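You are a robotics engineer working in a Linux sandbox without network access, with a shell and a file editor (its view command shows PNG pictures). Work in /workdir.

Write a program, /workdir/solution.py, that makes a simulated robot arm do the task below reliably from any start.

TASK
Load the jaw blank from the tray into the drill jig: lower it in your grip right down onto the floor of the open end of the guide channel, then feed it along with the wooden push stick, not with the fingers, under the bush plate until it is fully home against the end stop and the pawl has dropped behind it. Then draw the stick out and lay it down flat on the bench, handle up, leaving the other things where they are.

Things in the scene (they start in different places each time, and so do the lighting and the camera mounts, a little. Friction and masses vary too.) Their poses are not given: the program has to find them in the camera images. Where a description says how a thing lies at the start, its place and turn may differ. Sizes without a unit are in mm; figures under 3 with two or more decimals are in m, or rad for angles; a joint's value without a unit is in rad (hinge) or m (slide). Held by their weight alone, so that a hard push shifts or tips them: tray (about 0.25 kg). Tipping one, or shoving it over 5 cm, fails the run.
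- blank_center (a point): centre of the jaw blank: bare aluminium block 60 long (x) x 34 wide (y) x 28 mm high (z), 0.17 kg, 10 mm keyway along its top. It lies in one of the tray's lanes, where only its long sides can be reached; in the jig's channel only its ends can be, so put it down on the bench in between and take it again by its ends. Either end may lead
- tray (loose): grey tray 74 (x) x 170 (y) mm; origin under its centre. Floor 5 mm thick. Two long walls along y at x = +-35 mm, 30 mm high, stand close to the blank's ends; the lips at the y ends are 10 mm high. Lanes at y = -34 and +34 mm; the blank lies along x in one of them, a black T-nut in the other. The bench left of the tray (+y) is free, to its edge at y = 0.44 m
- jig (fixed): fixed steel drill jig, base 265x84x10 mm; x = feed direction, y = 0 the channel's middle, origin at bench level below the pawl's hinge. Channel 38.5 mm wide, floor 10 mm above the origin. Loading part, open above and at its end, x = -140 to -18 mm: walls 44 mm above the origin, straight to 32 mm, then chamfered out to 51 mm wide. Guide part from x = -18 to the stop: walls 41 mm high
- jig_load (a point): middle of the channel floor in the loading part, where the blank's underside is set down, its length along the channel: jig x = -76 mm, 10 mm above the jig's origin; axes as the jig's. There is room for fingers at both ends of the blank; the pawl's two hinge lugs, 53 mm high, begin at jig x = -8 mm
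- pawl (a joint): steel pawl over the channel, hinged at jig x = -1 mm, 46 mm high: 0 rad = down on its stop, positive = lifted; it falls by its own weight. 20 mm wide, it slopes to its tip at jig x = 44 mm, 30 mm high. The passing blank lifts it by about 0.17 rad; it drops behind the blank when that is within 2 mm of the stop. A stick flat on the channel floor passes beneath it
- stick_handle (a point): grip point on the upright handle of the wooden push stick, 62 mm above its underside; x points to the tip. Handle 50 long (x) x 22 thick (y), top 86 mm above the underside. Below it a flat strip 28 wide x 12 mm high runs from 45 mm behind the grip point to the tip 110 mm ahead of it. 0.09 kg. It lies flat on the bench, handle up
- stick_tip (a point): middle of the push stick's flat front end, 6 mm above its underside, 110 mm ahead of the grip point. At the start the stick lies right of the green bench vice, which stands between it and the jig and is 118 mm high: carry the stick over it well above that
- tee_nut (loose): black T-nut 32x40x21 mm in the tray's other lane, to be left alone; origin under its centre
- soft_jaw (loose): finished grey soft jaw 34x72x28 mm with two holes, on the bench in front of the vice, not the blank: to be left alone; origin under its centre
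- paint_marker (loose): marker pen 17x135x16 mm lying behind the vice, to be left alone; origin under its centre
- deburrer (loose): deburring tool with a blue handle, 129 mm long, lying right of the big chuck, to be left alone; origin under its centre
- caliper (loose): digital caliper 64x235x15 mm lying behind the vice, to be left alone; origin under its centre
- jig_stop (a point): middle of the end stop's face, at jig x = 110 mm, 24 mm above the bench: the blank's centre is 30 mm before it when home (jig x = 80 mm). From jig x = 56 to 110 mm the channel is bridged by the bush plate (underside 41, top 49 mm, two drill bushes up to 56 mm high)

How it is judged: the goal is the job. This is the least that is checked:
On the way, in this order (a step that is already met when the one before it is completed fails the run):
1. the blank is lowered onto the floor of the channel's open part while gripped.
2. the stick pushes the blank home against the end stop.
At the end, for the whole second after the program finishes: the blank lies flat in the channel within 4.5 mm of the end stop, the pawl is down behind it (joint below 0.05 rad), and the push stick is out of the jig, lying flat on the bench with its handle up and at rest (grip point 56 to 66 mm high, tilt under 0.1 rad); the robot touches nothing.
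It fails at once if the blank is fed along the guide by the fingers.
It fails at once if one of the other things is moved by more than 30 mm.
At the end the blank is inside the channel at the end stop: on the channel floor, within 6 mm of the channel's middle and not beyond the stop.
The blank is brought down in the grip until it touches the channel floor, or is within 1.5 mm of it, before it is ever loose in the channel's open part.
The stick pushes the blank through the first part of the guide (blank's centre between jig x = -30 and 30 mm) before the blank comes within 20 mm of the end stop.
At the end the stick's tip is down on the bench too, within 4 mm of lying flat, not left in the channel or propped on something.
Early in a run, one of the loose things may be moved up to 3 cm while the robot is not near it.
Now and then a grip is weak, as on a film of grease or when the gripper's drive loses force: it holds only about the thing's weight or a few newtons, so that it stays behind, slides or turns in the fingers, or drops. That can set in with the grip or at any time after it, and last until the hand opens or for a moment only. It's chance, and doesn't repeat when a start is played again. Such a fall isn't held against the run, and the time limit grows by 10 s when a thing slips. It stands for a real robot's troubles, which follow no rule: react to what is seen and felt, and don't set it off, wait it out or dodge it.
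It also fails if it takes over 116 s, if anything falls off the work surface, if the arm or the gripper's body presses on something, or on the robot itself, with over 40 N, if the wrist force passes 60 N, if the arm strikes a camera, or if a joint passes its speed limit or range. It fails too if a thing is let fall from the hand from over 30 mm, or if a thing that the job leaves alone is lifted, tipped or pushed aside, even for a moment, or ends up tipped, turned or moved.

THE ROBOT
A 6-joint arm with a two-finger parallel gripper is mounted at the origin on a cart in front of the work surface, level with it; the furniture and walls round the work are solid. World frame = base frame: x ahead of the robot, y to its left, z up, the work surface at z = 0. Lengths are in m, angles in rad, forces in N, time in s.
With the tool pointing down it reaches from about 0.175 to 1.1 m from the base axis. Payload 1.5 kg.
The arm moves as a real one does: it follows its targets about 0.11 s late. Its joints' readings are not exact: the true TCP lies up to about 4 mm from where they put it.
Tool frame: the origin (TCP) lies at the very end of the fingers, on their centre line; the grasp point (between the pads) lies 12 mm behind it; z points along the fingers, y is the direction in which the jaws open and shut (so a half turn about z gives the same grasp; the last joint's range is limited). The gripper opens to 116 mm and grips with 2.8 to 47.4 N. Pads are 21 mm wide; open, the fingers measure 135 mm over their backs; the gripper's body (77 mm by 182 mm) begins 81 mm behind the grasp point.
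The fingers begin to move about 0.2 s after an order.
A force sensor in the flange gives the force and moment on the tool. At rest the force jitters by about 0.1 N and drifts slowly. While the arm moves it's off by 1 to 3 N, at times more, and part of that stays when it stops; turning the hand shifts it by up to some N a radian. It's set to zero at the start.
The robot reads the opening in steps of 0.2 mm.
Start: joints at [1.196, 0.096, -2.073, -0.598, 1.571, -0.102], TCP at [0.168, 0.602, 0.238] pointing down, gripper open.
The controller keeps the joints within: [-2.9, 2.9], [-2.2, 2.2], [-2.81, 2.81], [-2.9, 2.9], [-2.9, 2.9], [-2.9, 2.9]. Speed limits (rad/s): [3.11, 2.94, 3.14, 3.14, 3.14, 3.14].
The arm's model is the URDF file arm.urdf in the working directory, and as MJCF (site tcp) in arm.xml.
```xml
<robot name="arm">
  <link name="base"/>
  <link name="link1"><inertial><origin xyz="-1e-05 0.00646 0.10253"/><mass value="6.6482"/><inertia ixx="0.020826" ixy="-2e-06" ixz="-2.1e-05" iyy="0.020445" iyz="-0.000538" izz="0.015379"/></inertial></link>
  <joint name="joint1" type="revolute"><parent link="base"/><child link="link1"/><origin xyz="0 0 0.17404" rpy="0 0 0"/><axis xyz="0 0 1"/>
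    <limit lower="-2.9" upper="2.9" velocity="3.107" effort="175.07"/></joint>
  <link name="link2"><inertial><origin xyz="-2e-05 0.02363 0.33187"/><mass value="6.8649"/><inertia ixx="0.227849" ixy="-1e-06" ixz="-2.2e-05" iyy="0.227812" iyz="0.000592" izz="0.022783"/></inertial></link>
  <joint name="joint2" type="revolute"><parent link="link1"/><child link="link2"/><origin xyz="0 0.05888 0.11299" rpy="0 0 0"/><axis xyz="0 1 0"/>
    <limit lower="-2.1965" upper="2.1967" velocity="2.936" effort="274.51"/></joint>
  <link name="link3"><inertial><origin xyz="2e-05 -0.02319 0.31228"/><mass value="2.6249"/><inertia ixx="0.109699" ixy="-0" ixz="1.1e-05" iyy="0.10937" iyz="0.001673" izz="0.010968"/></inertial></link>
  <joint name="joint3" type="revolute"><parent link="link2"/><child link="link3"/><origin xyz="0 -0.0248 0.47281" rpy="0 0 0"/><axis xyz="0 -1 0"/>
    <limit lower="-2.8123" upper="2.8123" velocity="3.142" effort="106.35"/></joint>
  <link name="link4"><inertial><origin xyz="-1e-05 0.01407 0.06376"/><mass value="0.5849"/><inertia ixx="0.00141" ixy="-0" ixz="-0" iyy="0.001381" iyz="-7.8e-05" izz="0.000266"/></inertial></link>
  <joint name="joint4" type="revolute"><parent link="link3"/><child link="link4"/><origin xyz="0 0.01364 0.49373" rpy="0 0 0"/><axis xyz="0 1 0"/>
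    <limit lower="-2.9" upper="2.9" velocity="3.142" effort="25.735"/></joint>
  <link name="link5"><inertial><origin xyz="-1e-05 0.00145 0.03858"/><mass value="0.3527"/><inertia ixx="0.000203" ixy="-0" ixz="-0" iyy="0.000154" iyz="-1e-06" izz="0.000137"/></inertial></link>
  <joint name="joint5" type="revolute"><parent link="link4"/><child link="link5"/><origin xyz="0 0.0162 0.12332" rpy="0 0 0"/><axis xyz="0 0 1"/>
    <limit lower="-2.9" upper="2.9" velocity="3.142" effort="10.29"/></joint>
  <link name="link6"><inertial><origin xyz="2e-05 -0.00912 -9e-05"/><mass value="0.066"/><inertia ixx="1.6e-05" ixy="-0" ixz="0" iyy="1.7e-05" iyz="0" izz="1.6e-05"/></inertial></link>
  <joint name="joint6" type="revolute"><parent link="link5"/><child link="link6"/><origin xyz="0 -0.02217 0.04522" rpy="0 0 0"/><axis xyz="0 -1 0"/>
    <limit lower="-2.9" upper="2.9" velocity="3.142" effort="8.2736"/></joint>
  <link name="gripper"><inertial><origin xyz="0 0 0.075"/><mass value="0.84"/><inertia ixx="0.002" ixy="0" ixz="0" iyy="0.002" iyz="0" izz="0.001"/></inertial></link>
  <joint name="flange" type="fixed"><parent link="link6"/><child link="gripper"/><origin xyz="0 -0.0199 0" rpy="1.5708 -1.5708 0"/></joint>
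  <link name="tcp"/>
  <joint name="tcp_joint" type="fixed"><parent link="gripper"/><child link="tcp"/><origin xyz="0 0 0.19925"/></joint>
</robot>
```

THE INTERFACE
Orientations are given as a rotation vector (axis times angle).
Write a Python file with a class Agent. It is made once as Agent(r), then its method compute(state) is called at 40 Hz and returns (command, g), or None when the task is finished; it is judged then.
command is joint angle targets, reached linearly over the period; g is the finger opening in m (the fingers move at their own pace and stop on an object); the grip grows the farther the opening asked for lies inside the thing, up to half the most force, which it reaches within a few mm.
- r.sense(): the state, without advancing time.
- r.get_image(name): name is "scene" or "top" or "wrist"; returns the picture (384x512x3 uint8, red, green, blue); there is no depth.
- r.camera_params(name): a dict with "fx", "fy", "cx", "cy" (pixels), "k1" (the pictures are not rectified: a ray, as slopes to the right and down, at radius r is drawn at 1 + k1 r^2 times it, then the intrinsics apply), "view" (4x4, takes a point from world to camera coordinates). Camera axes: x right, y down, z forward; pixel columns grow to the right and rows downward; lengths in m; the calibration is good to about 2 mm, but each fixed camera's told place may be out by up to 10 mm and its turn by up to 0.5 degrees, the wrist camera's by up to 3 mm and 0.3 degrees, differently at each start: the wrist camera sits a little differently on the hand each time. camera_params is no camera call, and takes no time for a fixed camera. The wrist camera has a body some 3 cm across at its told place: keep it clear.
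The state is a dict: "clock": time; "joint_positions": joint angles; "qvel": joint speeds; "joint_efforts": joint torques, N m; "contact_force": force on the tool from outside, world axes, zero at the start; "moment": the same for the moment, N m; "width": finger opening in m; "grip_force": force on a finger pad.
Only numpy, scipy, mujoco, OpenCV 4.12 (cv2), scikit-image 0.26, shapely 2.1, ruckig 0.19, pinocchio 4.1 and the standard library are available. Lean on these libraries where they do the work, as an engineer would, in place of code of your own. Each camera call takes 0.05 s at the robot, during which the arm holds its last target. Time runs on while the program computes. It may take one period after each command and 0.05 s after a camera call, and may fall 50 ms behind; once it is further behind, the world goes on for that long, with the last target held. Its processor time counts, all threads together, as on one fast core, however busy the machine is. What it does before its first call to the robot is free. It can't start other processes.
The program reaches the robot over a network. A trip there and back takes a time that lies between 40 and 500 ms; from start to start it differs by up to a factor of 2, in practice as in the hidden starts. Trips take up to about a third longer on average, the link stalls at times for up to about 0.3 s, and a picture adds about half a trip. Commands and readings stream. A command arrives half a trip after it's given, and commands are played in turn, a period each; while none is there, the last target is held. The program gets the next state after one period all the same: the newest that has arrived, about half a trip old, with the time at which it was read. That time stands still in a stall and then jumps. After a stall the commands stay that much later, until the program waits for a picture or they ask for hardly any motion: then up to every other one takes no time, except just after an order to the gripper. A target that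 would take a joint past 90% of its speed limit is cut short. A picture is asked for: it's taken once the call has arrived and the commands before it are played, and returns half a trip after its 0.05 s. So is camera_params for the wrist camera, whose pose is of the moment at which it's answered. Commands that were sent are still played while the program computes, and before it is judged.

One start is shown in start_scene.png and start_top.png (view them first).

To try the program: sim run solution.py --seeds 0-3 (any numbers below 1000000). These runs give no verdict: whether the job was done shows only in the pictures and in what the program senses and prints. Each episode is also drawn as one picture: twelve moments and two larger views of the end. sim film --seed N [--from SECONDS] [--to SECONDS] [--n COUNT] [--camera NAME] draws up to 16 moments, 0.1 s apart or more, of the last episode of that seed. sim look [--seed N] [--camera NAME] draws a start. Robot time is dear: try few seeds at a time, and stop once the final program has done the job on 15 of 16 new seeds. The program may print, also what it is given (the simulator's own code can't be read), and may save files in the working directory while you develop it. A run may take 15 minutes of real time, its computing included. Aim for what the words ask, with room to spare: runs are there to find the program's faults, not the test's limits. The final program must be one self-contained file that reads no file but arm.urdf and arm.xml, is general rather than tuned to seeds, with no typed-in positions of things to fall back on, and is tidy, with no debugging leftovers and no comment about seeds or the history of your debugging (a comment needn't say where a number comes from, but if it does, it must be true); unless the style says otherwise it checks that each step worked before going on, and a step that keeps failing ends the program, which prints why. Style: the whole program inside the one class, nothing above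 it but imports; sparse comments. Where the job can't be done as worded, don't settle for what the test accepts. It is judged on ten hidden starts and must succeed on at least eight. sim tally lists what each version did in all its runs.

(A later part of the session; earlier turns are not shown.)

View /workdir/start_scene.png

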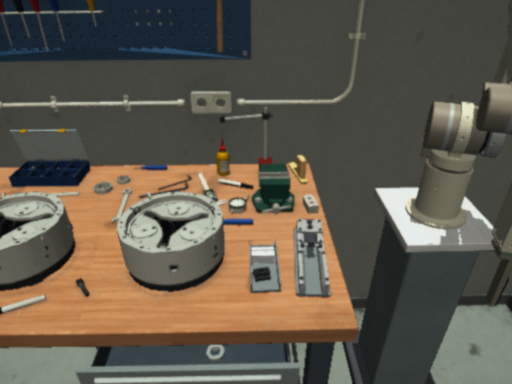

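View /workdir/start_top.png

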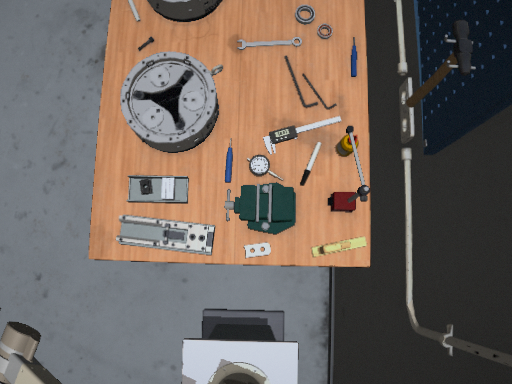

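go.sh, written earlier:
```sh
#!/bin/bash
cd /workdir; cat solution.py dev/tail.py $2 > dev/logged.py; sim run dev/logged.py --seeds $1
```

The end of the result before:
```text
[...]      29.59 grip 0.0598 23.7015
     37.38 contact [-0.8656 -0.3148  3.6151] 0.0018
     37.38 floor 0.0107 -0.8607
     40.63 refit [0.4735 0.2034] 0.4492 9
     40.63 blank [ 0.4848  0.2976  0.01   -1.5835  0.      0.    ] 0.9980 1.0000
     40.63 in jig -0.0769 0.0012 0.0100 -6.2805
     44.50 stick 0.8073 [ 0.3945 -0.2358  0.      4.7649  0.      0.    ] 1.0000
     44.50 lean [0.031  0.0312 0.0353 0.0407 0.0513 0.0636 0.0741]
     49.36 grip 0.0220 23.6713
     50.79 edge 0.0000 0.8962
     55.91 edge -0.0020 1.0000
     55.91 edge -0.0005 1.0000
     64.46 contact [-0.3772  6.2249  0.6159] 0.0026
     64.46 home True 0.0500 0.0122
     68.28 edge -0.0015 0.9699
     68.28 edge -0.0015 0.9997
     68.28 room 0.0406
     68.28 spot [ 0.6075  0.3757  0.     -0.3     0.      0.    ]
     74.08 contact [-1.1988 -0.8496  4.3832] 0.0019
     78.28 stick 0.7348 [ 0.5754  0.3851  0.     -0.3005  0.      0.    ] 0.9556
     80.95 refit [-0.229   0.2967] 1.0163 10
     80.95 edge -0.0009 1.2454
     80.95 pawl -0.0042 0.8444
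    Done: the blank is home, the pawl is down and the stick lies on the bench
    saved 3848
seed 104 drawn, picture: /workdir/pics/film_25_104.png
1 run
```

```bash
cd /workdir; cat > dev/t_ch3.py <<'E'
from off import *
ims,log=pickle.load(open('data/p1.pkl','rb'))
r=R({'top':ims[0]['par'],'wrist':ims[2]['par']},ims[2]['st2'])
a=A(r);N=[];a.note=lambda *x:N.append(x)
def nop(*x,**k):
    return;yield
a.settle=nop;T=[]
for s in range(200):
    r.im=cv2.imread(f'data/top/{s}.png')[...,::-1];N.clear();list(a.survey())
    T.append(np.r_[s,[n[2] for n in N if n[0]=='drum'],(a.chuck-a.stand)[:2],np.hypot(*(a.chuck-a.stand)[:2])])
T=np.array(T);print(T[np.argsort(T[:,1])[:4]],T[np.argsort(T[:,2])[-4:]],T[:,4].min(),T[:,4].max(),sep='\n')
E
python dev/t_ch3.py; cat solution.py
```

```text
[[107.       0.4889   0.252    0.4696   0.533 ]
 [116.       0.5333   0.2373   0.4749   0.5309]
 [ 18.       0.5444   0.2441   0.4768   0.5357]
 [ 90.       0.5556   0.2934   0.4396   0.5285]]
[[181.       0.9222   0.282    0.4831   0.5594]
 [ 42.       0.9667   0.2927   0.4575   0.5431]
 [ 90.       0.5556   0.2934   0.4396   0.5285]
 [ 50.       0.9889   0.3057   0.4571   0.5499]]
0.528530410727543
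0.5616327601595993
from collections import deque
from types import SimpleNamespace

import cv2
import mujoco
import numpy as np
import ruckig
import shapely
from scipy.ndimage import map_coordinates
from scipy.optimize import least_squares
from scipy.spatial.transform import Rotation


class Agent:
    """Loads the blank into the jig and feeds it home with the push stick.

    Poses are (x, y, z, yaw, pitch, roll). A thing's origin is on its underside, the stick's below
    its grip point. The hand points down at zero pitch, and its yaw is the side its camera is on.
    """

    DT = .025
    TRIES = 4
    OPEN = .116
    FIRM = 12.0
    TOUCH_SPEED = .004
    FLAT_FIT = .8

    BLANK = (.030, .017, .028)  # half length, half width, height
    BLANK_GRIP_Z = .009
    STICK_TIP = .110
    STICK_MIDDLE = .0325
    # The TCP's x and z on the handle and the hand's lean, best first: upright above the centre of mass.
    STICK_GRIPS = ((.012, .049, 0), (.012, .049, .15), (.012, .050, .3), (.002, .052, .3),
                   (.002, .054, .45), (-.008, .056, .5), (-.008, .058, .62))
    CHUCK_RADIUS = .131
    TRAY_FLOOR = .005
    JIG_FLOOR = .010
    LOAD_X = -.076
    HOME_REAR_X = .050
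    CLEAR_OF_PAWL_X = -.035
    OVER_TRAY, OVER_JIG, OVER_VICE = .042, .064, .165

    # Screw sockets and bush bores in the jig's frame: x, y, z, radius.
    MARKS = 1e-3 * np.array(
        [(x, side * y, z, 2.1) for side in (1, -1) for x, y, z in
         ((-126, 30.2, 48), (-31, 30.2, 48), (19, 27, 45.5), (61, 28, 53.5), (102, 28, 53.5))]
        + [(70, 0, 56, 4), (95, 0, 56, 4)])

    PAWL = np.array([(x, y, z + dz) for x, z in ((.008, -.003), (.046, -.015))  # from its hinge
                     for y in (-.010, .010) for dz in (-.002, .003)])

    class Fault(Exception):
        pass

    def __init__(self, r):
        cv2.setNumThreads(1)
        self.r = r
        self.model = mujoco.MjModel.from_xml_path("arm.xml")
        self.data = mujoco.MjData(self.model)
        self.otg, self.plan = ruckig.Ruckig(6, self.DT), ruckig.InputParameter(6)
        self.plan.synchronization = ruckig.Synchronization.Phase
        self.stick_bodies = [self.box(-.045, self.STICK_TIP, -.014, .014, 0, .012),
                             self.box(-.024, .024, -.010, .010, .012, .084)]
        self.tray_bodies = [self.box(-.037, .037, -.085, .085, 0, .010)] + [
            self.box(x - .002, x + .002, -.085, .085, 0, .030) for x in (-.035, .035)]
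        self.forces, self.track = deque(maxlen=6), deque(maxlen=7)
        self.opening, self.closed_on, self.held = self.OPEN, None, None
        self.blank_fit = self.parking = None
        self.stick_carried = self.pushed = False
        self.pose = np.zeros(6)
        self.read(r.sense())
        self.q, self.pose = np.array(self.state["joint_positions"]), self.level(self.tcp)
        self.lens = {name: r.camera_params(name) for name in ("top", "wrist")}
        self.mount = np.linalg.inv(self.lens["wrist"]["view"] @ self.fk(self.q))
        self.steps = self.job()

    def compute(self, state):
        self.read(state)
        try:
            if self.held and state["width"] < self.closed_on - .004:
                lost, self.held = self.held, None
                self.steps.throw(self.Fault(f"the {lost} slipped out of the fingers"))
            else:
                next(self.steps)
        except StopIteration:
            return None
        except self.Fault as fault:
            print(f"Stopped: {fault}")
            return None
        return self.q, self.opening

    def note(self, *a):
        pass

    # ---- The job ----

    def job(self):
        yield from self.retry("find the jig, tray and stick", self.survey)
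        yield from self.retry("measure the jig", self.measure_jig)
        yield from self.retry("measure the tray", self.measure_tray)
        yield from self.retry("load the blank", self.load_blank)
        yield from self.retry("feed the blank home", self.feed_blank)
        yield from self.check_home()
        print("Done: the blank is home, the pawl is down and the stick lies on the bench")

    def retry(self, what, step):
        for _ in range(self.TRIES):
            try:
                return (yield from step())
            except self.Fault as fault:
                reason = fault
                print(f"At {self.state['clock']:.0f} s, failed to {what}: {reason}")
            yield from self.brake()
            if self.held:
                raise self.Fault(f"cannot {what}, with the hand still full: {reason}")
            if self.closed_on:
                yield from self.release()
        raise self.Fault(f"cannot {what}: {reason}")

    def survey(self):
        shot, rim = (yield from self.look("top")), self.rim
        circle = np.array([(np.cos(a), np.sin(a)) for a in np.arange(0, 2 * np.pi, .2)])
        patterns = {
            "jig": (.035, [(-shot.wood, rim(-.1325, .1325, -.042, .042, .008, .020))]),
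            "tray": (.020, [(-shot.wood, rim(-.037, .037, -.085, .085, .008, .020)),
                            (shot.light, rim(-.030, .030, .017, .051, .007, .015)),
                            (-shot.light, rim(-.016, .016, -.054, -.014, .008, .015))]),
            "stick": (.010, [(shot.yellow, rim(-.0775, .0775, -.014, .014, .008, .015))]),
            "dial stand": (.040, [(shot.red, rim(-.027, .027, -.032, .032, .010, .015))]),
            "chuck": (.060, [(-shot.wood, np.stack([r * circle for r in (.125, .155)], axis=1))])}
        found, bench = [], np.array([.6, 0, 0, 0, 0, 0])
        for name, (height, probes) in patterns.items():
            pose, _ = self.search(shot, probes, height, bench, (.3, .45), .006, np.pi, .09)
            pose, score = self.search(shot, probes, height, pose, (.012, .012), .002, .12, .02)
            self.note(name, pose, score)
            if score < .35:
                raise self.Fault(f"the {name} does not show in the top picture")
            found.append(pose)
        jig, self.tray, stick, self.stand, chuck = found
        drum = np.array([(x, y, z) for x, y in self.CHUCK_RADIUS * circle for z in (0, .125)])
        self.chuck, share = self.fit_outline(shot, -shot.wood, [drum], chuck, (0, 1))
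        self.note("drum", self.chuck, share)
        either_way = [self.match_screws(shot, self.at(jig, turn=turn), .02) for turn in (0, np.pi)]
        self.note("way", None, abs(either_way[0][1] - either_way[1][1]))
        self.jig = max(either_way, key=lambda match: match[1])[0]
        self.stick = self.at(self.aligned(stick, self.jig[3]), -self.STICK_MIDDLE)

    def measure_jig(self):
        """Two views a quarter turn apart give the jig's pose and the wrist camera's true mount."""
        views, rough = [], self.jig
        for x, y, turn in ((-.100, 0, np.pi), (-.010, .045, np.pi / 2)):
            yield from self.move(self.camera_over(self.at(self.jig, x, y, .125, turn)))
            shot = yield from self.look()
            self.jig, _ = self.match_screws(shot, self.jig, .04)
            views.append((shot, *self.find_marks(shot)))
        self.calibrate(views)
        for pose in (self.tray, self.stick, self.stand, self.chuck):
            pose[:2] += (self.jig - rough)[:2]

    def measure_tray(self):
        """One view shows the tray, the blank in it and the free bench to its left."""
        view = self.at(self.aligned(self.tray, self.pose[3]), .08, .08, .20)
        yield from self.move(self.camera_over(view))
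        shot = self.overview = yield from self.look()
        pose, _ = self.search(shot, [(-shot.wood, self.rim(-.037, .037, -.085, .085, .006, .010))],
                              .02, self.tray, (.06, .06), .002, .3, .03)
        pose, share = self.fit_outline(shot, -shot.wood, self.tray_bodies, pose)
        self.note("tray", pose, share)
        if share < .5:
            raise self.Fault("the tray does not show")
        self.tray = self.blank = pose
        self.spot_blank(shot, .05)

    def load_blank(self):
        if self.blank_fit is None:
            yield from self.find_blank(.16)
        if self.blank_fit < self.FLAT_FIT or not self.room_for_fingers(by_ends=True):
            yield from self.pick_blank(by_ends=not self.room_for_fingers(by_ends=False))
            yield from self.rest_blank()
            yield from self.find_blank()
            if self.blank_fit < self.FLAT_FIT:
                raise self.Fault("the blank does not lie flat on the bench")
        yield from self.pick_blank(by_ends=True)
        yield from self.insert_blank()
        yield from self.find_blank()
        x, y, z, yaw = self.relative(self.jig, self.blank)[:4]
        self.note("in jig", x, y, z, yaw)
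        if self.blank_fit < .5 or abs(x - self.LOAD_X) > .015 or abs(y) > .005 or abs(np.sin(yaw)) > .1:
            raise self.Fault("the blank does not lie in the channel")

    def feed_blank(self):
        yield from self.find_stick()
        if not (self.pushed and self.stick_is_parked()):
            yield from self.pick_stick()
            if not self.pushed:
                yield from self.push_home()
            yield from self.draw_stick_out()
            yield from self.park_stick()
            yield from self.find_stick()
            if not self.stick_is_parked():
                raise self.Fault("the stick does not lie flat on the bench")

    # ---- The blank ----

    def find_blank(self, height=.11):
        for z in (height, .11):
            view = self.aligned(np.r_[self.blank[:2], z, self.blank[3:]], self.jig[3] + np.pi / 2, np.pi / 2)
            yield from self.carry(self.camera_over(self.at(view, .025)), z)
            shot = yield from self.look()
            self.refit_jig(shot)
            self.spot_blank(shot, .08)
            if np.hypot(*(self.blank - view)[:2]) < .02:
                break

    def room_for_fingers(self, by_ends):
        half = self.BLANK[0 if by_ends else 1] + .018
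        fingers = self.box(-half, half, -.011, .011, 0, 0)
        fingers = self.footprint(self.at(self.blank, turn=0 if by_ends else np.pi / 2), fingers)
        walls = [self.footprint(self.tray, wall) for wall in self.tray_bodies[1:]]
        walls += [self.footprint(self.jig, self.box(-.140, .125, y - .007, y + .007, 0, 0)) for y in (-.028, .028)]
        return self.blank[2] > .025 or not shapely.intersects(fingers, walls).any()

    def pick_blank(self, by_ends):
        speed, self.blank_fit = (.05 if self.blank_fit >= self.FLAT_FIT else .01), None
        if not self.room_for_fingers(by_ends):
            raise self.Fault("there is no room for the fingers round the blank")
        floor = self.blank[2]
        grip = self.at(self.blank, z=self.BLANK_GRIP_Z, turn=np.pi / 2 * by_ends)
        grip = self.aligned(grip, self.jig[3] + np.pi / 2)
        grips = [grip + (0, 0, .01 * abs(lean), 0, lean, 0) for lean in ((0,) if by_ends else (0, -.2, -.4))]
        grip = grips[self.first_with_room(grips)]
        yield from self.grasp("blank", grip, 2 * self.BLANK[0 if by_ends else 1], .030, speed)
        self.grip_z = self.tcp[2] - floor
        lifted = self.at(grip, z=.012)
        if floor == self.TRAY_FLOOR and not by_ends:
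            off_centre = np.clip(self.relative(self.tray, grip)[0], -.003, .003)
            lifted += self.at(self.tray, -off_centre) - self.tray
        yield from self.move(lifted)
        yield from self.settle(.002)
        if self.state["grip_force"] < self.FIRM:
            yield from self.set_down(grip)
            raise self.Fault("the grip on the blank went weak")

    def rest_blank(self):
        yaw = self.nearest(self.tray[3], self.pose[3], np.pi / 2)
        spot = self.free_spot(.015, [yaw], .050, self.at(self.jig, self.LOAD_X, .13))
        self.note("rest", spot)
        spot[4] = self.pose[4]
        height = max(self.OVER_TRAY + self.grip_z, self.pose[2])
        yield from self.carry(self.at(spot, z=height), height)
        yield from self.set_down(self.at(spot, z=self.grip_z))

    def insert_blank(self):
        load = self.wrapped(self.at(self.jig, self.LOAD_X, 0, self.grip_z, np.pi / 2))
        height = max(self.OVER_JIG + self.grip_z, self.pose[2])
        yield from self.carry(self.at(load, z=.050), height)
        for _ in range(self.TRIES):
            yield from self.settle()
            yield from self.creep(self.at(load, z=self.JIG_FLOOR - .004), .016, 3.5, .008)
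            underside = self.tcp[2] - self.grip_z
            sideways = self.push[:2] @ (np.cos(load[3]), np.sin(load[3]))
            self.note("floor", underside, sideways)
            if underside < self.JIG_FLOOR + .003:
                return (yield from self.release())
            if abs(sideways) < .5 * self.push[2]:
                break
            # A chamfer or a wall pushes towards the channel's middle.
            load = self.at(load, np.copysign(.002, sideways))
            yield from self.move(self.at(load, z=underside + .006))
        yield from self.rise(height + .015)
        yield from self.rest_blank()
        raise self.Fault("the blank did not go down to the channel floor")

    # ---- The stick ----

    def find_stick(self):
        for _ in range(2):
            guess = self.level(self.stick)
            view = self.camera_over(self.at(guess, -.105, -.065, .21 - guess[2], np.pi))
            yield from self.rise(.12)
            self.opening = self.OPEN
            yield from self.carry(view, self.OVER_VICE)
            self.spot_stick((yield from self.look()))
            moved = self.relative(guess, self.stick)
            if np.hypot(*moved[:2]) < .05 and np.cos(moved[3]) > .9:
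                break

    def stick_is_parked(self):
        if self.parking is None:
            return False
        x, y, z, yaw, pitch, _ = self.relative(self.parking, self.stick)
        return np.hypot(x, y) < .015 and np.cos(yaw) > .98 and abs(z) < .004 and abs(pitch) < .05

    def pick_stick(self):
        grips = [np.r_[self.place(self.stick, (x, 0, z)), self.stick[3] + np.pi, lean - self.stick[4], 0]
                 for x, z, lean in self.STICK_GRIPS]
        choice = self.first_with_room(grips)
        grip, (self.grip_x, height, self.lean) = grips[choice], self.STICK_GRIPS[choice]
        on_bench = self.stick_is_parked() or not self.stick_carried
        yield from self.grasp("stick", grip, .022, .050, .05)
        self.grip_z = height + self.tcp[2] - grip[2]
        if not self.tip_in_guide():
            yield from self.move(np.r_[grip[:2], grip[2] + .010 + .1 * abs(grip[4] - self.lean), grip[3], self.lean, 0])
            if not (yield from self.stick_sits_true(check_rear=False)):  # the vice may hide it
< truncated lines 315-580 >
...pose):
        return pose * (1, 1, 1, 1, 0, 0)

    @staticmethod
    def nearest(yaw, other, period):
        return yaw + period * np.round((other - yaw) / period)

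    def aligned(self, pose, yaw, period=np.pi):
        return np.r_[pose[:3], self.nearest(pose[3], yaw, period), pose[4:]]

    def wrapped(self, pose):
        """The same hand pose, with the yaw that is within the last joint's range."""
        return self.aligned(pose, np.arctan2(pose[1], pose[0]) - .08, 2 * np.pi)

    def camera_over(self, pose):
        return self.at(pose, -self.mount[0, 3], self.mount[1, 3])

    @staticmethod
    def place(pose, points):
        return Rotation.from_euler("ZYX", pose[3:]).apply(points) + pose[:3]

    @staticmethod
    def box(x0, x1, y0, y1, z0, z1):
        return np.array([(x, y, z) for x in (x0, x1) for y in (y0, y1) for z in (z0, z1)])

    def footprint(self, pose, body):
        return shapely.multipoints(self.place(pose, body)[:, :2]).convex_hull

    # ---- Vision ----

    def look(self, name="wrist"):
        yield from self.settle()
        image = self.r.get_image(name)
        self.read(self.r.sense())
        return self.develop(name, image, self.fk(self.state["joint_positions"]))

    def develop(self, name, image, hand):
        """Undistorts a picture and splits it into channels that shadows affect little."""
        lens = self.lens[name]
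        raw = np.array([[lens["fx"], 0, lens["cx"]], [0, lens["fy"], lens["cy"]], [0, 0, 1]])
        matrix = raw @ np.diag([.95, .95, 1])
        maps = cv2.initUndistortRectifyMap(raw, np.array([lens["k1"], 0, 0, 0]), None, matrix,
                                           image.shape[1::-1], cv2.CV_32FC1)
        image = cv2.remap(image.astype(np.float32), *maps, cv2.INTER_LINEAR, borderMode=cv2.BORDER_REPLICATE)
        red, green, blue = cv2.split(np.log(cv2.GaussianBlur(image, (0, 0), .6) + 8))
        warm, gold = red - green, green - blue
        bench = (warm > .12) & (gold > .1)
        warm0, gold0 = (np.median(c[bench]) if bench.sum() > 500 else .22 for c in (warm, gold))
        wood = np.clip(2 * np.minimum(warm / warm0, gold / gold0) - .6, 0, 1)
        yellow = np.minimum.reduce([(gold - warm - gold0 + warm0) / (.14 if name == "top" else .10), 2 * gold / gold0 - .7, warm / .1 + 2])
        view = lens["view"] if name == "top" else np.linalg.inv(hand @ self.mount)
        return SimpleNamespace(matrix=matrix, view=view, hand=hand, wood=wood, yellow=np.clip(yellow, 0, 1),
                               red=np.clip((warm - gold) / .4, 0, 1), light=blue / .2, metal=blue / .15 - 2 * wood)

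    @staticmethod
    def project(shot, points):
        rays = (points @ shot.view[:3, :3].T + shot.view[:3, 3]) @ shot.matrix.T
        return rays[..., :2] / rays[..., 2:]

    @staticmethod
    def flatten(shot, channel, centre, half, step, border=cv2.BORDER_REPLICATE):
        """The channel on a level plane round centre: rows run along y, columns along x."""
        grid = np.array([[step, 0, centre[0] - half[0] * step], [0, step, centre[1] - half[1] * step],
                         [0, 0, centre[2]], [0, 0, 1]])
        return cv2.warpPerspective(channel, shot.matrix @ shot.view[:3] @ grid,
                                   (2 * int(half[0]) + 1, 2 * int(half[1]) + 1),
                                   flags=cv2.INTER_LINEAR | cv2.WARP_INVERSE_MAP, borderMode=border)

    @staticmethod
    def rim(x0, x1, y0, y1, gap, pitch):
        """Pairs of points just inside and just outside a rectangle's border."""
        def spread(a, b):
            count = max(1, round((b - a) / pitch))
            return a + (np.arange(count) + .5) * (b - a) / count
        return np.array([((x, y + d), (x, y - d)) for x in spread(x0, x1) for y, d in ((y0, gap), (y1, -gap))]
                        + [((x + d, y), (x - d, y)) for y in spread(y0, y1) for x, d in ((x0, gap), (x1, -gap))])

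    def search(self, shot, probes, height, guess, reach, step, turn, turn_step):
        """The level pose at which most probe pairs, at that height, are higher inside than outside."""
        nx, ny = np.round(np.divide(reach, step)).astype(int)
        pad = int(max(np.linalg.norm(pairs, axis=2).max() for _, pairs in probes) / step) + 2
        centre = self.at(guess, z=height)
        planes = [self.flatten(shot, channel, centre, (nx + pad, ny + pad), step) for channel, _ in probes]
        best = None, -np.inf
        for yaw in guess[3] + np.arange(-turn, turn + 1e-9, turn_step):
            spin = np.array([[np.cos(yaw), np.sin(yaw)], [-np.sin(yaw), np.cos(yaw)]]) / step
            score = np.zeros((2 * ny + 1, 2 * nx + 1), np.float32)
            rows, cols = score.shape
            for plane, (_, pairs) in zip(planes, probes):
                for (u, v), (p, q) in (np.round(pairs @ spin).astype(int) + pad).tolist():
                    score += np.tanh(1.5 * (plane[v:v + rows, u:u + cols] - plane[q:q + rows, p:p + cols]))
            _, top, _, (u, v) = cv2.minMaxLoc(score)
            if top > best[1]:
                best = np.r_[guess[:3] + ((u - nx) * step, (v - ny) * step, 0), yaw, 0, 0], top
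        return best[0], best[1] / sum(len(pairs) for _, pairs in probes)

    def fit_outline(self, shot, channel, bodies, pose, free=(0, 1, 3), spans=(12, 6, 3)):
        """Fits the free coordinates of a pose to the edges round a union of convex bodies.

        Returns the pose and the share of its outline that lies on an edge."""
        pose, free = np.array(pose, float), list(free)

        def outline(values):
            trial = pose.copy()
            trial[free] = values
            return shapely.union_all([shapely.convex_hull(shapely.multipoints(
                self.project(shot, self.place(trial, body)))) for body in bodies])

        def residual(values):
            shape = outline(values)
            side = np.where(shapely.contains_xy(shape, *edges.T), -1, 1)
            return side * shapely.distance(shape.exterior, shapely.points(edges))

        for span in spans:
            ring = shapely.orient_polygons(outline(pose[free])).exterior
            stations = np.linspace(1, ring.length - 1, 90)
            before, points, after = (shapely.get_coordinates(shapely.line_interpolate_point(ring, stations + d))
                                     for d in (-1, 0, 1))
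            normals = (after - before)[:, ::-1] * (.5, -.5)
            offsets = np.arange(-span, span + .1, .25)
            rays = points[:, None] + offsets[:, None] * normals[:, None]
            sample = lambda d: map_coordinates(channel, (rays + d * normals[:, None]).T[::-1], order=1, cval=np.nan).T
            drop = np.nan_to_num(sample(-1.2) - sample(1.2))
            peak = np.argmax(np.minimum(drop, 1) - .04 * np.abs(offsets), axis=1)
            weight = np.clip(drop, 0, None) ** 2 * (np.abs(offsets - offsets[peak, None]) < 2.1)
            strong = drop[np.arange(len(peak)), peak] > .3
            if strong.sum() < 20:
                return pose, 0.0
            shift = (weight @ offsets)[strong] / weight.sum(axis=1)[strong]
            edges = points[strong] + shift[:, None] * normals[strong]
            fit = least_squares(residual, pose[free], loss="cauchy", f_scale=span / 5, max_nfev=8,
                                x_scale=np.array([1, 1, 3, 20, 20, 20])[free] * 1e-3, xtol=1e-5, ftol=1e-3)
            pose[free] = fit.x
        return pose, np.sum(np.abs(fit.fun) < 1.5) / len(stations)

    def edge_contrast(self, shot, channel, pose, half_width, slack):
        """How much the channel rises along the pose's x axis, at best within slack of the pose."""
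        xs, ys = np.linspace(-slack, slack, 11), np.linspace(-half_width, half_width, 7)
        points = np.array([(x + d, y, 0) for d in (-.0012, .0012) for x in xs for y in ys])
        pixels = self.project(shot, self.place(pose, points))
        before, after = map_coordinates(channel, pixels.T[::-1], order=1).reshape(2, len(xs), len(ys))
        rise = np.median(after - before, axis=1)
        self.note("edge", xs[rise.argmax()], rise.max())
        return rise.max()

    def match_screws(self, shot, guess, reach):
        pairs = np.array([((x, y), (x + d * (2 * r + .004), y)) for x, y, _, r in self.MARKS for d in (-1, 1)]
                         + [((x, y), (x, y - np.copysign(2 * r + .002, y))) for x, y, _, r in self.MARKS])
        return self.search(shot, [(-shot.light / 3, pairs)], .05, guess, (reach, reach), .001, .08, .01)

    def find_marks(self, shot):
        """The jig's marks that show clearly, and their pixels."""
        marks, pixels, step = [], [], .00025
        for mark, centre in zip(self.MARKS, self.place(self.jig, self.MARKS[:, :3])):
            pixel = self.project(shot, centre)
            if np.any(pixel < 10) or np.any(pixel > np.array(shot.light.shape[::-1]) - 10):
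                continue
            size, slack = int(1.75 * mark[3] / step), 18
            radius = np.hypot(*np.mgrid[-size:size + 1, -size:size + 1]).astype(np.float32) * step
            patch = self.flatten(shot, shot.light, centre, (size + slack, size + slack), step)
            match = cv2.matchTemplate(patch, np.clip((radius - mark[3]) / .001, -.5, .5).astype(np.float32),
                                      cv2.TM_CCOEFF_NORMED, mask=(radius < size * step).astype(np.float32))
            _, score, _, where = cv2.minMaxLoc(np.nan_to_num(match, posinf=0))
            if score > .8:
                marks.append(mark[:3])
                pixels.append(self.project(shot, centre + np.r_[(np.array(where) - slack) * step, 0]))
        return np.array(marks), np.array(pixels)

    def calibrate(self, views):
        if min(len(marks) for _, marks, _ in views) < 5:
            raise self.Fault("too few of the jig's screws are visible")

        def unpack(v):
            nudge = np.eye(4)
            nudge[:3, 3], nudge[:3, :3] = v[3:6], Rotation.from_rotvec(v[6:]).as_matrix()
            return self.jig + (v[0], v[1], 0, v[2], 0, 0), self.mount @ nudge

        def residual(v):
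            jig, mount = unpack(v)
            errors = [v[3:] / (.01, .01, .02, .015, .015, .015)]
            for shot, marks, pixels in views:
                shot.view = np.linalg.inv(shot.hand @ mount)
                errors.append((self.project(shot, self.place(jig, marks)) - pixels).ravel())
            return np.concatenate(errors)

        fit = least_squares(residual, np.zeros(9), loss="soft_l1", f_scale=.4, x_scale=1e-3)
        self.note("calibrate", fit.x * 1e3, np.median(np.abs(fit.fun)), [len(v[1]) for v in views])
        if np.median(np.abs(fit.fun)) > 1:
            raise self.Fault("the two views of the jig disagree")
        self.jig, self.mount = unpack(fit.x)

    def refit_jig(self, shot):
        marks, pixels = self.find_marks(shot)
        if len(marks) >= 3:
            moved = lambda v: self.at(self.jig, v[0], v[1])
            fit = least_squares(lambda v: (self.project(shot, self.place(moved(v), marks)) - pixels).ravel(),
                                np.zeros(2), loss="soft_l1", f_scale=.4, x_scale=1e-3)
            self.note("refit", fit.x * 1e3, np.abs(fit.fun).max(), len(marks))
            self.jig = moved(fit.x)

    def support(self, pose):
        """The height of what is known to lie under this place."""
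        x, y = self.relative(self.jig, pose)[:2]
        if -.140 < x < .125 and abs(y) < .036:
            return self.JIG_FLOOR if abs(y) < .010 and abs(np.sin(pose[3] - self.jig[3])) < .2 else .044
        x, y = self.relative(self.tray, pose)[:2]
        return self.TRAY_FLOOR if abs(x) < .037 and abs(y) < .085 else 0.0

    def spot_blank(self, shot, reach):
        """Finds the blank's top face; blank_fit is low if it lies askew."""
        x, y, z = self.BLANK
        pose, score = self.search(shot, [(shot.metal, self.rim(-x, x, -y, y, .003, .006))], z,
                                  np.r_[self.blank[:2], .005, self.blank[3:]], (reach, reach), .0015, np.pi / 2, .05)
        if score < .6:
            self.blank_fit = None
            raise self.Fault("the blank does not show")
        pose[2] = self.support(pose)
        self.blank, self.blank_fit = self.fit_outline(shot, shot.metal, [self.box(-x, x, -y, y, z, z)], pose, spans=(5, 3))
        self.note("blank", self.blank, score, self.blank_fit)

    def spot_stick(self, shot):
        guess = self.at(self.level(self.stick), self.STICK_MIDDLE, 0, -self.stick[2])
        middle, score = self.search(shot, [(shot.yellow, self.rim(-.0775, .0775, -.014, .014, .006, .012))],
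                                    .01, guess, (.15, .15), .003, np.pi / 2, .05)
        if score < .25:
            raise self.Fault("the stick does not show")
        middle[2] = self.support(middle)
        starts = [self.at(self.at(middle, turn=turn), -self.STICK_MIDDLE) for turn in (0, np.pi)]
        self.stick, share = max((self.fit_outline(shot, shot.yellow, self.stick_bodies, start) for start in starts),
                                key=lambda fit: fit[1])
        self.note("stick", score, self.stick, share)
        if share < .8:
            propped, better = self.fit_outline(shot, shot.yellow, self.stick_bodies, self.stick, (0, 1, 2, 3, 4))
            self.note("propped", propped, better)
            if better > share + .1:
                self.stick, share = propped, better
        if share < .62:
            self.stick = starts[0]
            raise self.Fault("the stick does not show with its handle up")

    def free_spot(self, half_length, yaws, room, near):
        """A pose on bare bench, close to near, with room all round a line of that half length."""
        step, half = .003, 90
        wood = self.flatten(self.overview, self.overview.wood, (*near[:2], 0), (half, half), step, cv2.BORDER_CONSTANT)
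        bare = (cv2.medianBlur(wood, 3) > .5).astype(np.uint8)
        clearance = cv2.distanceTransform(bare, cv2.DIST_L2, cv2.DIST_MASK_PRECISE) * step
        rows, cols = np.indices(bare.shape)
        xs, ys = near[0] + (cols - half) * step, near[1] + (rows - half) * step
        # The gripper's body reaches some 80 mm farther than the fingers and would meet the chuck.
        headroom = np.hypot(xs - self.chuck[0], ys - self.chuck[1]) - self.CHUCK_RADIUS - .080
        options = []
        for yaw in yaws:
            least = np.min([map_coordinates(clearance, (rows + d * np.sin(yaw), cols + d * np.cos(yaw)), order=0)
                            for d in np.linspace(-half_length, half_length, 9) / step] + [headroom], axis=0)
            merit = np.minimum(least, room) - .1 * np.hypot(xs - near[0], ys - near[1])
            _, top, _, (u, v) = cv2.minMaxLoc(merit)
            options.append((top, least[v, u], (xs[v, u], ys[v, u], 0, yaw, 0, 0)))
        _, least, pose = max(options)
        self.note("room", least)
        if least < .026:
            raise self.Fault("there is no free place on the bench")
        return np.array(pose)
```

```bash
cd /workdir; sim film --seed 20 --from 0 --to 30 --n 16 --camera top
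```

```text
picture: /workdir/pics/part_2_20.png
```

View /workdir/pics/part_2_20.png

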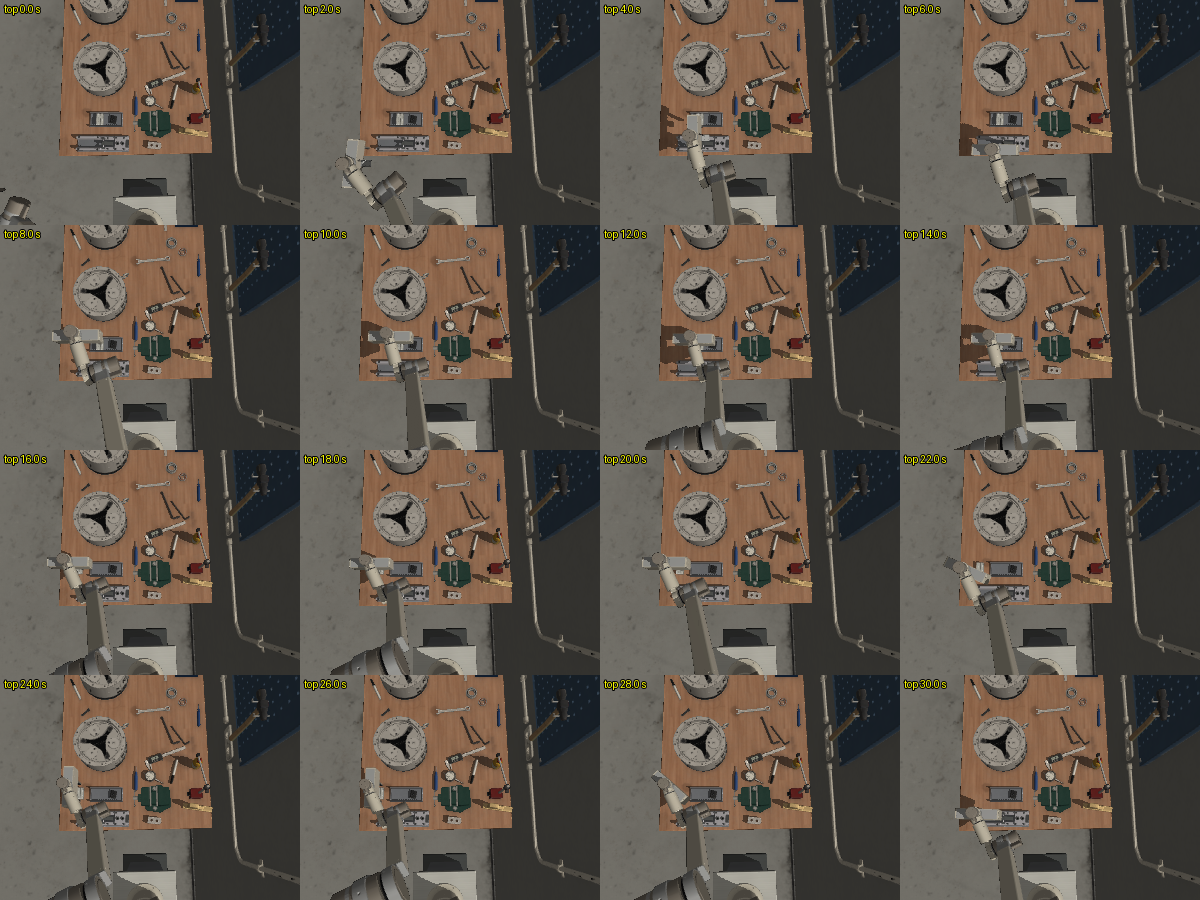

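```bash
cd /workdir; PYTHONPATH=dev python - <<'E'
from ed import *
rep("""        if self.blank_fit is None:
            yield from self.find_blank(.16)
""","""        yield from self.find_blank()
""")
rep("""    def find_blank(self, height=.11):
        for z in (height, .11):
            view = self.aligned(np.r_[self.blank[:2], z, self.blank[3:]], self.jig[3] + np.pi / 2, np.pi / 2)
            yield from self.carry(self.camera_over(self.at(view, .025)), z)
""","""    def find_blank(self):
        for _ in range(2):
            view = self.aligned(np.r_[self.blank[:2], .12, self.blank[3:]], self.jig[3] + np.pi / 2, np.pi / 2)
            yield from self.carry(self.camera_over(self.at(view, .025)), view[2])
""")
rep("speed, self.blank_fit = (.05 if self.blank_fit >= self.FLAT_FIT else .01), None","speed = .05 if self.blank_fit >= self.FLAT_FIT else .01")
rep("            self.blank_fit = None\n","")
rep("self.blank_fit = self.parking = None\n        self.stick_carried = self.pushed = False","self.parking, self.stick_carried, self.pushed = None, False, False")
rep('"feed the blank home", self','"feed the blank and lay the stick down", self')
rep('"find the jig, tray and stick"','"survey the bench"')
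rep("""        yellow = np.minimum.reduce([(gold - warm - gold0 + warm0) / (.14 if name == "top" else .10), 2 * gold / gold0 - .7, warm / .1 + 2])
        view = lens["view"] if name == "top" else np.linalg.inv(hand @ self.mount)
""","""        view, vivid = (lens["view"], .14) if name == "top" else (np.linalg.inv(hand @ self.mount), .10)
        yellow = np.minimum.reduce([(gold - warm - gold0 + warm0) / vivid, 2 * gold / gold0 - .7, warm / .1 + 2])
""")
rep("""            yield from self.move(np.r_[grip[:2], grip[2] + .010 + .1 * abs(grip[4] - self.lean), grip[3], self.lean, 0])
""","""            lift = .010 + .1 * abs(grip[4] - self.lean)
            yield from self.move(np.r_[grip[:2], grip[2] + lift, grip[3], self.lean, 0])
""")
rep("""        self.blank, self.blank_fit = self.fit_outline(shot, shot.metal, [self.box(-x, x, -y, y, z, z)], pose, spans=(5, 3))
""","""        top_face = self.box(-x, x, -y, y, z, z)
        self.blank, self.blank_fit = self.fit_outline(shot, shot.metal, [top_face], pose, spans=(5, 3))
""")
rep("""            if (yield from self.creep(self.tip_at(start, z), .035, 4, .004)) and self.tcp[2] - self.grip_z > z + .003:
""","""            touched = yield from self.creep(self.tip_at(start, z), .035, 4, .004)
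            if touched and self.tip()[2] > z + .003:
""")
rep("    FIRM = 12.0\n","    FIRM = 12.0  # least grip force, N\n")
rep("    FLAT_FIT = .8\n","    FLAT_FIT = .8  # least share of the blank's outline that must match\n")
save()
E
cat > dev/inj.py <<'E'

class Agent(Agent):
    def creep(s,goal,speed,limit,slow=0.,ride=False):
        if ride and speed==.045:
            yield from super().creep(s.tip_at(.042,s.pose[2]-s.grip_z),speed,limit,0.,True); s.short=1
            return True
        return (yield from super().creep(goal,speed,limit,slow,ride))
    def push_home(s):
        s.HOME_REAR_X=.04
        yield from super().push_home()
        s.HOME_REAR_X=.05
E
dev/go.sh 101 dev/inj.py | cut -c1-170 | tail -32; sed -n '/def push_home/,/# ---- Geometry/p' solution.py
```

```text
     23.83 refit [0.3572 0.112 ] 1.2693 3
     23.83 blank [0.4304 0.3678 0.     0.1063 0.     0.    ] 1.0000 1.0000
     23.83 lean [0.168]
     29.19 grip 0.0598 23.6927
     36.34 contact [-0.7168 -0.747   3.8592] 0.0009
     36.34 floor 0.0105 -0.7332
     39.40 refit [-0.1051 -0.0487] 0.3385 9
     39.40 blank [0.416  0.2501 0.01   1.5925 0.     0.    ] 0.9976 0.9889
     39.40 in jig -0.0761 0.0006 0.0100 -3.1421
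     43.08 stick 0.8673 [ 0.3895 -0.2007  0.      4.9088  0.      0.    ] 0.9889
     43.08 lean [0.0458 0.059  0.0731 0.0827 0.0973 0.112  0.1237]
     47.69 grip 0.0220 23.6137
     48.95 edge -0.0010 0.9681
     53.76 edge -0.0020 0.9997
     53.76 edge -0.0005 1.0000
     60.49 home True 0.0408 0.0122
     63.87 edge -0.0020 1.0000
     63.87 edge -0.0005 1.0000
     63.87 room 0.0360
     63.87 spot [0.4674 0.4029 0.     0.     0.     0.    ]
     69.78 contact [-1.35   -0.9913  4.6842] 0.0016
     73.72 stick 0.7514 [0.4347 0.403  0.     0.0023 0.     0.    ] 0.9778
     76.41 refit [-0.3155 -0.1527] 1.0694 10
     76.41 edge -0.0012 0.0150
     76.41 pawl -0.2006 0.6889
     80.05 refit [-0.1395  0.0515] 0.2904 11
     80.05 edge 0.0000 0.0023
     80.05 pawl -0.1823 0.6889
    Stopped: the blank does not show at the end stop
    saved 45893
seed 101 drawn, picture: /workdir/pics/film_26_101.png
1 run
    def push_home(self):
        z = self.JIG_FLOOR + .002
        if not self.tip_in_guide():
            start = self.relative(self.jig, self.blank)[0] - self.BLANK[0] - .008
            if self.tip()[0] > .110:
                yield from self.carry(self.tip_at(.110, self.OVER_VICE), self.OVER_VICE + self.grip_z, .09)
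            yield from self.carry(self.tip_at(start, self.OVER_JIG), self.OVER_JIG + self.grip_z)
            if not (yield from self.stick_sits_true()):
                yield from self.park_stick()
                raise self.Fault("the stick slipped on the way to the jig")
            touched = yield from self.creep(self.tip_at(start, z), .035, 4, .004)
            if touched and self.tip()[2] > z + .003:
                yield from self.park_stick()
                raise self.Fault("the stick did not go down into the channel")
        else:
            yield from self.move(self.tip_at(self.tip()[0], z))
        yield from self.settle()
        end = self.tip_at(self.HOME_REAR_X + .005, self.pose[2] - self.grip_z)
        stopped = yield from self.creep(end, .045, 6, .010, ride=True)
        reached = self.tip()[0]
        self.note("home", stopped, reached, self.pose[2] - self.grip_z)
        self.pushed = stopped and reached > self.HOME_REAR_X - .003
        if not self.pushed:
            yield from self.leave_stick()
            raise self.Fault("the blank jammed" if stopped else "the end stop was not felt")

    def draw_stick_out(self):
        if not self.tip_in_guide():
            return
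        z = max(self.pose[2] - self.grip_z, self.JIG_FLOOR + .002)
        yield from self.move(self.tip_at(self.tip()[0] - .004, z))
        yield from self.settle()
        snagged = yield from self.creep(self.tip_at(self.CLEAR_OF_PAWL_X, z), .06, 6, ride=True)
        if snagged or not (yield from self.stick_sits_true()):
            yield from self.leave_stick()
            raise self.Fault("the stick did not come back with the hand")

    def leave_stick(self):
        """Lets go of the stick in the channel if it will lie there, else on the bench."""
        if not self.tip_in_guide():
            return (yield from self.park_stick())
        yield from self.move(self.tip_at(self.tip()[0] - .002, self.JIG_FLOOR + .001))
        yield from self.release()

    def park_stick(self):
        spot = self.free_spot(.070, (0, -.15, -.3), .045, self.at(self.jig, self.LOAD_X, .13))
        self.note("spot", spot)
        self.parking = self.at(spot, -self.STICK_MIDDLE)
        grip = self.hand_for(self.parking)
        height = (self.OVER_VICE if self.tip()[0] > .110 else self.OVER_JIG) + self.grip_z
        yield from self.carry(self.at(grip, z=.030), height)
        yield from self.set_down(grip)

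    def check_home(self):
        """Looks for the blank's rear edge and for the pawl, from a second side if need be."""
        for y, turn in ((-.070, 1.25 * np.pi), (.070, np.pi / 2)):
            yield from self.carry(self.camera_over(self.at(self.jig, self.HOME_REAR_X, y, .13, turn)), .15)
            shot = yield from self.look()
            self.refit_jig(shot)
            rear = self.at(self.jig, self.HOME_REAR_X, np.copysign(.013, y), self.JIG_FLOOR + self.BLANK[2])
            home = self.edge_contrast(shot, shot.light, rear, .002, .0015) > .35
            hinge = self.at(self.jig, -.001, 0, .046)
            pawl, share = self.fit_outline(shot, -shot.light, [self.PAWL], hinge, (4,), (6, 3))
            self.note("pawl", pawl[4], share)
            if home and share > .3 and pawl[4] > -.08:
                return
        raise self.Fault("the pawl does not show to be down" if home else "the blank does not show at the end stop")

    # ---- Handling ----

    def first_with_room(self, grips):
        """The first hand pose whose body is well clear of the chuck and of the dial stand's post and arms."""
        tall = shapely.union(shapely.Point(self.chuck[:2]).buffer(self.CHUCK_RADIUS + .004),
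                             shapely.LineString(self.stand[:2] + ((-.020, 0), (0, 0), (.150, .025))).buffer(.004))
        body = self.box(-.0385, .0385, -.091, .091, .093, .2)
        room = [self.footprint(grip, body).distance(tall) for grip in grips]
        self.note("lean", np.array(room))
        if max(room) < .003:
            raise self.Fault("there is no room for the gripper's body")
        return np.argmax(np.minimum(room, .014))

    def grasp(self, thing, grip, size, clearance, speed):
        self.opening = size + .018
        yield from self.carry(self.at(grip, z=clearance), self.pose[2])
        yield from self.settle()
        if (yield from self.creep(grip, speed, 6)):
            raise self.Fault(f"the fingers met something on the way down to the {thing}")
        yield from self.settle()
        self.opening, self.closed_on = size - .008, size
        yield from self.wait_for_fingers()
        width, force = self.state["width"], self.state["grip_force"]
        self.note("grip", width, force)
        if abs(width - size) > .003 or force < self.FIRM:
            raise self.Fault(f"poor grip on the {thing}: {width * 1e3:.0f} mm wide with {force:.0f} N")
        self.held = thing

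    def set_down(self, grip):
        """Lowers what is held until it is felt to touch, or a little past where it should, and lets go."""
        yield from self.settle(.002)
        yield from self.creep(self.at(grip, z=-.004), .025, 3.5, .008)
        yield from self.release()

    def release(self):
        self.opening, self.closed_on, self.held = self.closed_on + .016, None, None
        yield from self.wait_for_fingers()

    def wait_for_fingers(self):
        start, widths = self.state["clock"], deque(maxlen=5)
        while (waited := self.state["clock"] - start) < 2.5:
            widths.append(self.state["width"])
            gripping = widths[-1] > self.opening and self.state["grip_force"] > 1
            there = abs(widths[-1] - self.opening) < .001 or gripping
            if waited > .4 and there and np.ptp(widths) < .0003:
                return
            yield

    # ---- Motion ----

    def read(self, state):
        self.state = state
        hand = self.fk(state["joint_positions"])
        angles = Rotation.from_matrix(hand[:3, :3] * (1, -1, -1)).as_euler("ZYX")
        self.tcp = self.aligned(np.r_[hand[:3, 3], angles], self.pose[3], 2 * np.pi)
        if not self.track or state["clock"] > self.track[-1][0]:
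            self.track.append((state["clock"], self.tcp))
            self.forces.append(np.array(state["contact_force"]))
        if self.held == "blank":
            self.blank = self.level(self.tcp)
        elif self.held == "stick":
            self.stick = self.held_stick()

    def fk(self, q):
        self.data.qpos[:] = q
        mujoco.mj_kinematics(self.model, self.data)
        site, frame = self.data.site("tcp"), np.eye(4)
        frame[:3, :3], frame[:3, 3] = site.xmat.reshape(3, 3), site.xpos
        return frame

    def command(self, pose):
        goal = Rotation.from_euler("ZYX", pose[3:]).as_matrix() * (1, -1, -1)
        q, jac = self.q.copy(), np.zeros((6, 6))
        for _ in range(3):
            hand = self.fk(q)
            mujoco.mj_comPos(self.model, self.data)
            mujoco.mj_jacSite(self.model, self.data, jac[:3], jac[3:], self.model.site("tcp").id)
            turn = Rotation.from_matrix(goal @ hand[:3, :3].T).as_rotvec()
            q += np.linalg.solve(jac, np.r_[pose[:3] - hand[:3, 3], turn])
        if np.any(np.abs(q) > self.model.jnt_range[:, 1] - .02):
            raise self.Fault("the pose is out of reach")
        self.q, self.pose = q, np.array(pose)

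    def move(self, goal, blend=0.0):
        """Straight move; with blend, the next move takes over that far before the goal."""
        plan, out, goal = self.plan, ruckig.OutputParameter(6), self.wrapped(goal)
        plan.max_velocity = [.35] * 3 + [1.6] * 3
        plan.max_acceleration = [.5 if self.held else .8] * 3 + [4.] * 3
        plan.max_jerk = [4.] * 3 + [25.] * 3
        plan.current_position, plan.target_position = self.pose, goal
        while not blend or np.linalg.norm((goal - self.pose) * (1, 1, 1, .1, .1, .1)) > blend:
            result = self.otg.update(plan, out)
            out.pass_to_input(plan)
            self.command(np.array(out.new_position))
            yield
            if result != ruckig.Result.Working:
                break

    def brake(self):
        speed = np.array(self.plan.current_velocity)
        if np.abs(speed).max() > 1e-6:
            yield from self.move(self.pose + np.r_[speed[:2] * .2, max(speed[2], 0) * .2, speed[3:] * .2])
        else:
            self.command(np.r_[self.tcp[:3], self.pose[3:]])
            yield

    def rise(self, height):
        if self.pose[2] < height:
            yield from self.move(np.r_[self.pose[:2], height, self.pose[3:]], .003)

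    def carry(self, goal, height, blend=0.0):
        """Up to the height, across, and down to the goal."""
        yield from self.rise(height)
        if goal[2] < height:
            yield from self.move(np.r_[goal[:2], height, goal[3:]], .003)
        yield from self.move(goal, blend)

    def creep(self, goal, speed, limit, slow=0.0, ride=False):
        """Guarded straight move, at touching speed for the last slow metres.

        With ride, the hand gives way upwards. Returns True if a force against the move ended it."""
        start, zero = self.pose.copy(), np.mean(self.forces, axis=0)
        length = np.linalg.norm((goal - start)[:3]) + 1e-9
        along, sent, rate = (self.wrapped(goal) - start) / length, 0.0, 0.0
        ceiling, deadline = start[2] + .004, self.state["clock"] + 3 * length / speed + 5
        while self.state["clock"] < deadline:
            done = (self.tcp - start)[:3] @ along[:3]
            self.push = np.mean(list(self.forces)[-3:], axis=0) - zero
            if -self.push @ along[:3] > limit:
                self.command(start + along * done)
                self.note("contact", self.push, sent - done)
                return True
            if sent == length and done > length - .0015:
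                return False
            if ride and self.push[2] > 2.5:
                start[2] = min(start[2] + .002 * self.DT, ceiling)
            rate = min(speed, rate + .25 * self.DT, np.sqrt(.25 * max(length - slow - sent, 0)) + self.TOUCH_SPEED)
            # The lead over the reading is bounded, so a stalled link can't drive the hand on blind.
            sent = max(sent, min(sent + rate * self.DT, length, done + .002 + .4 * speed))
            self.command(start + along * sent)
            yield
        return True

    def settle(self, drift=.0003):
        """Waits until the arm has come to rest; joint friction may leave it a little off target."""
        start = self.state["clock"]
        while self.state["clock"] < start + 2:
            motion = np.ptp([tcp[:4] for _, tcp in self.track], axis=0) * (1, 1, 1, .1)
            error = (self.tcp - self.pose)[:4] * (1, 1, 1, .1)
            if self.track[0][0] >= start and np.linalg.norm(motion) < drift and np.linalg.norm(error) < .002 + drift:
                return
            yield

    # ---- Geometry ----
```

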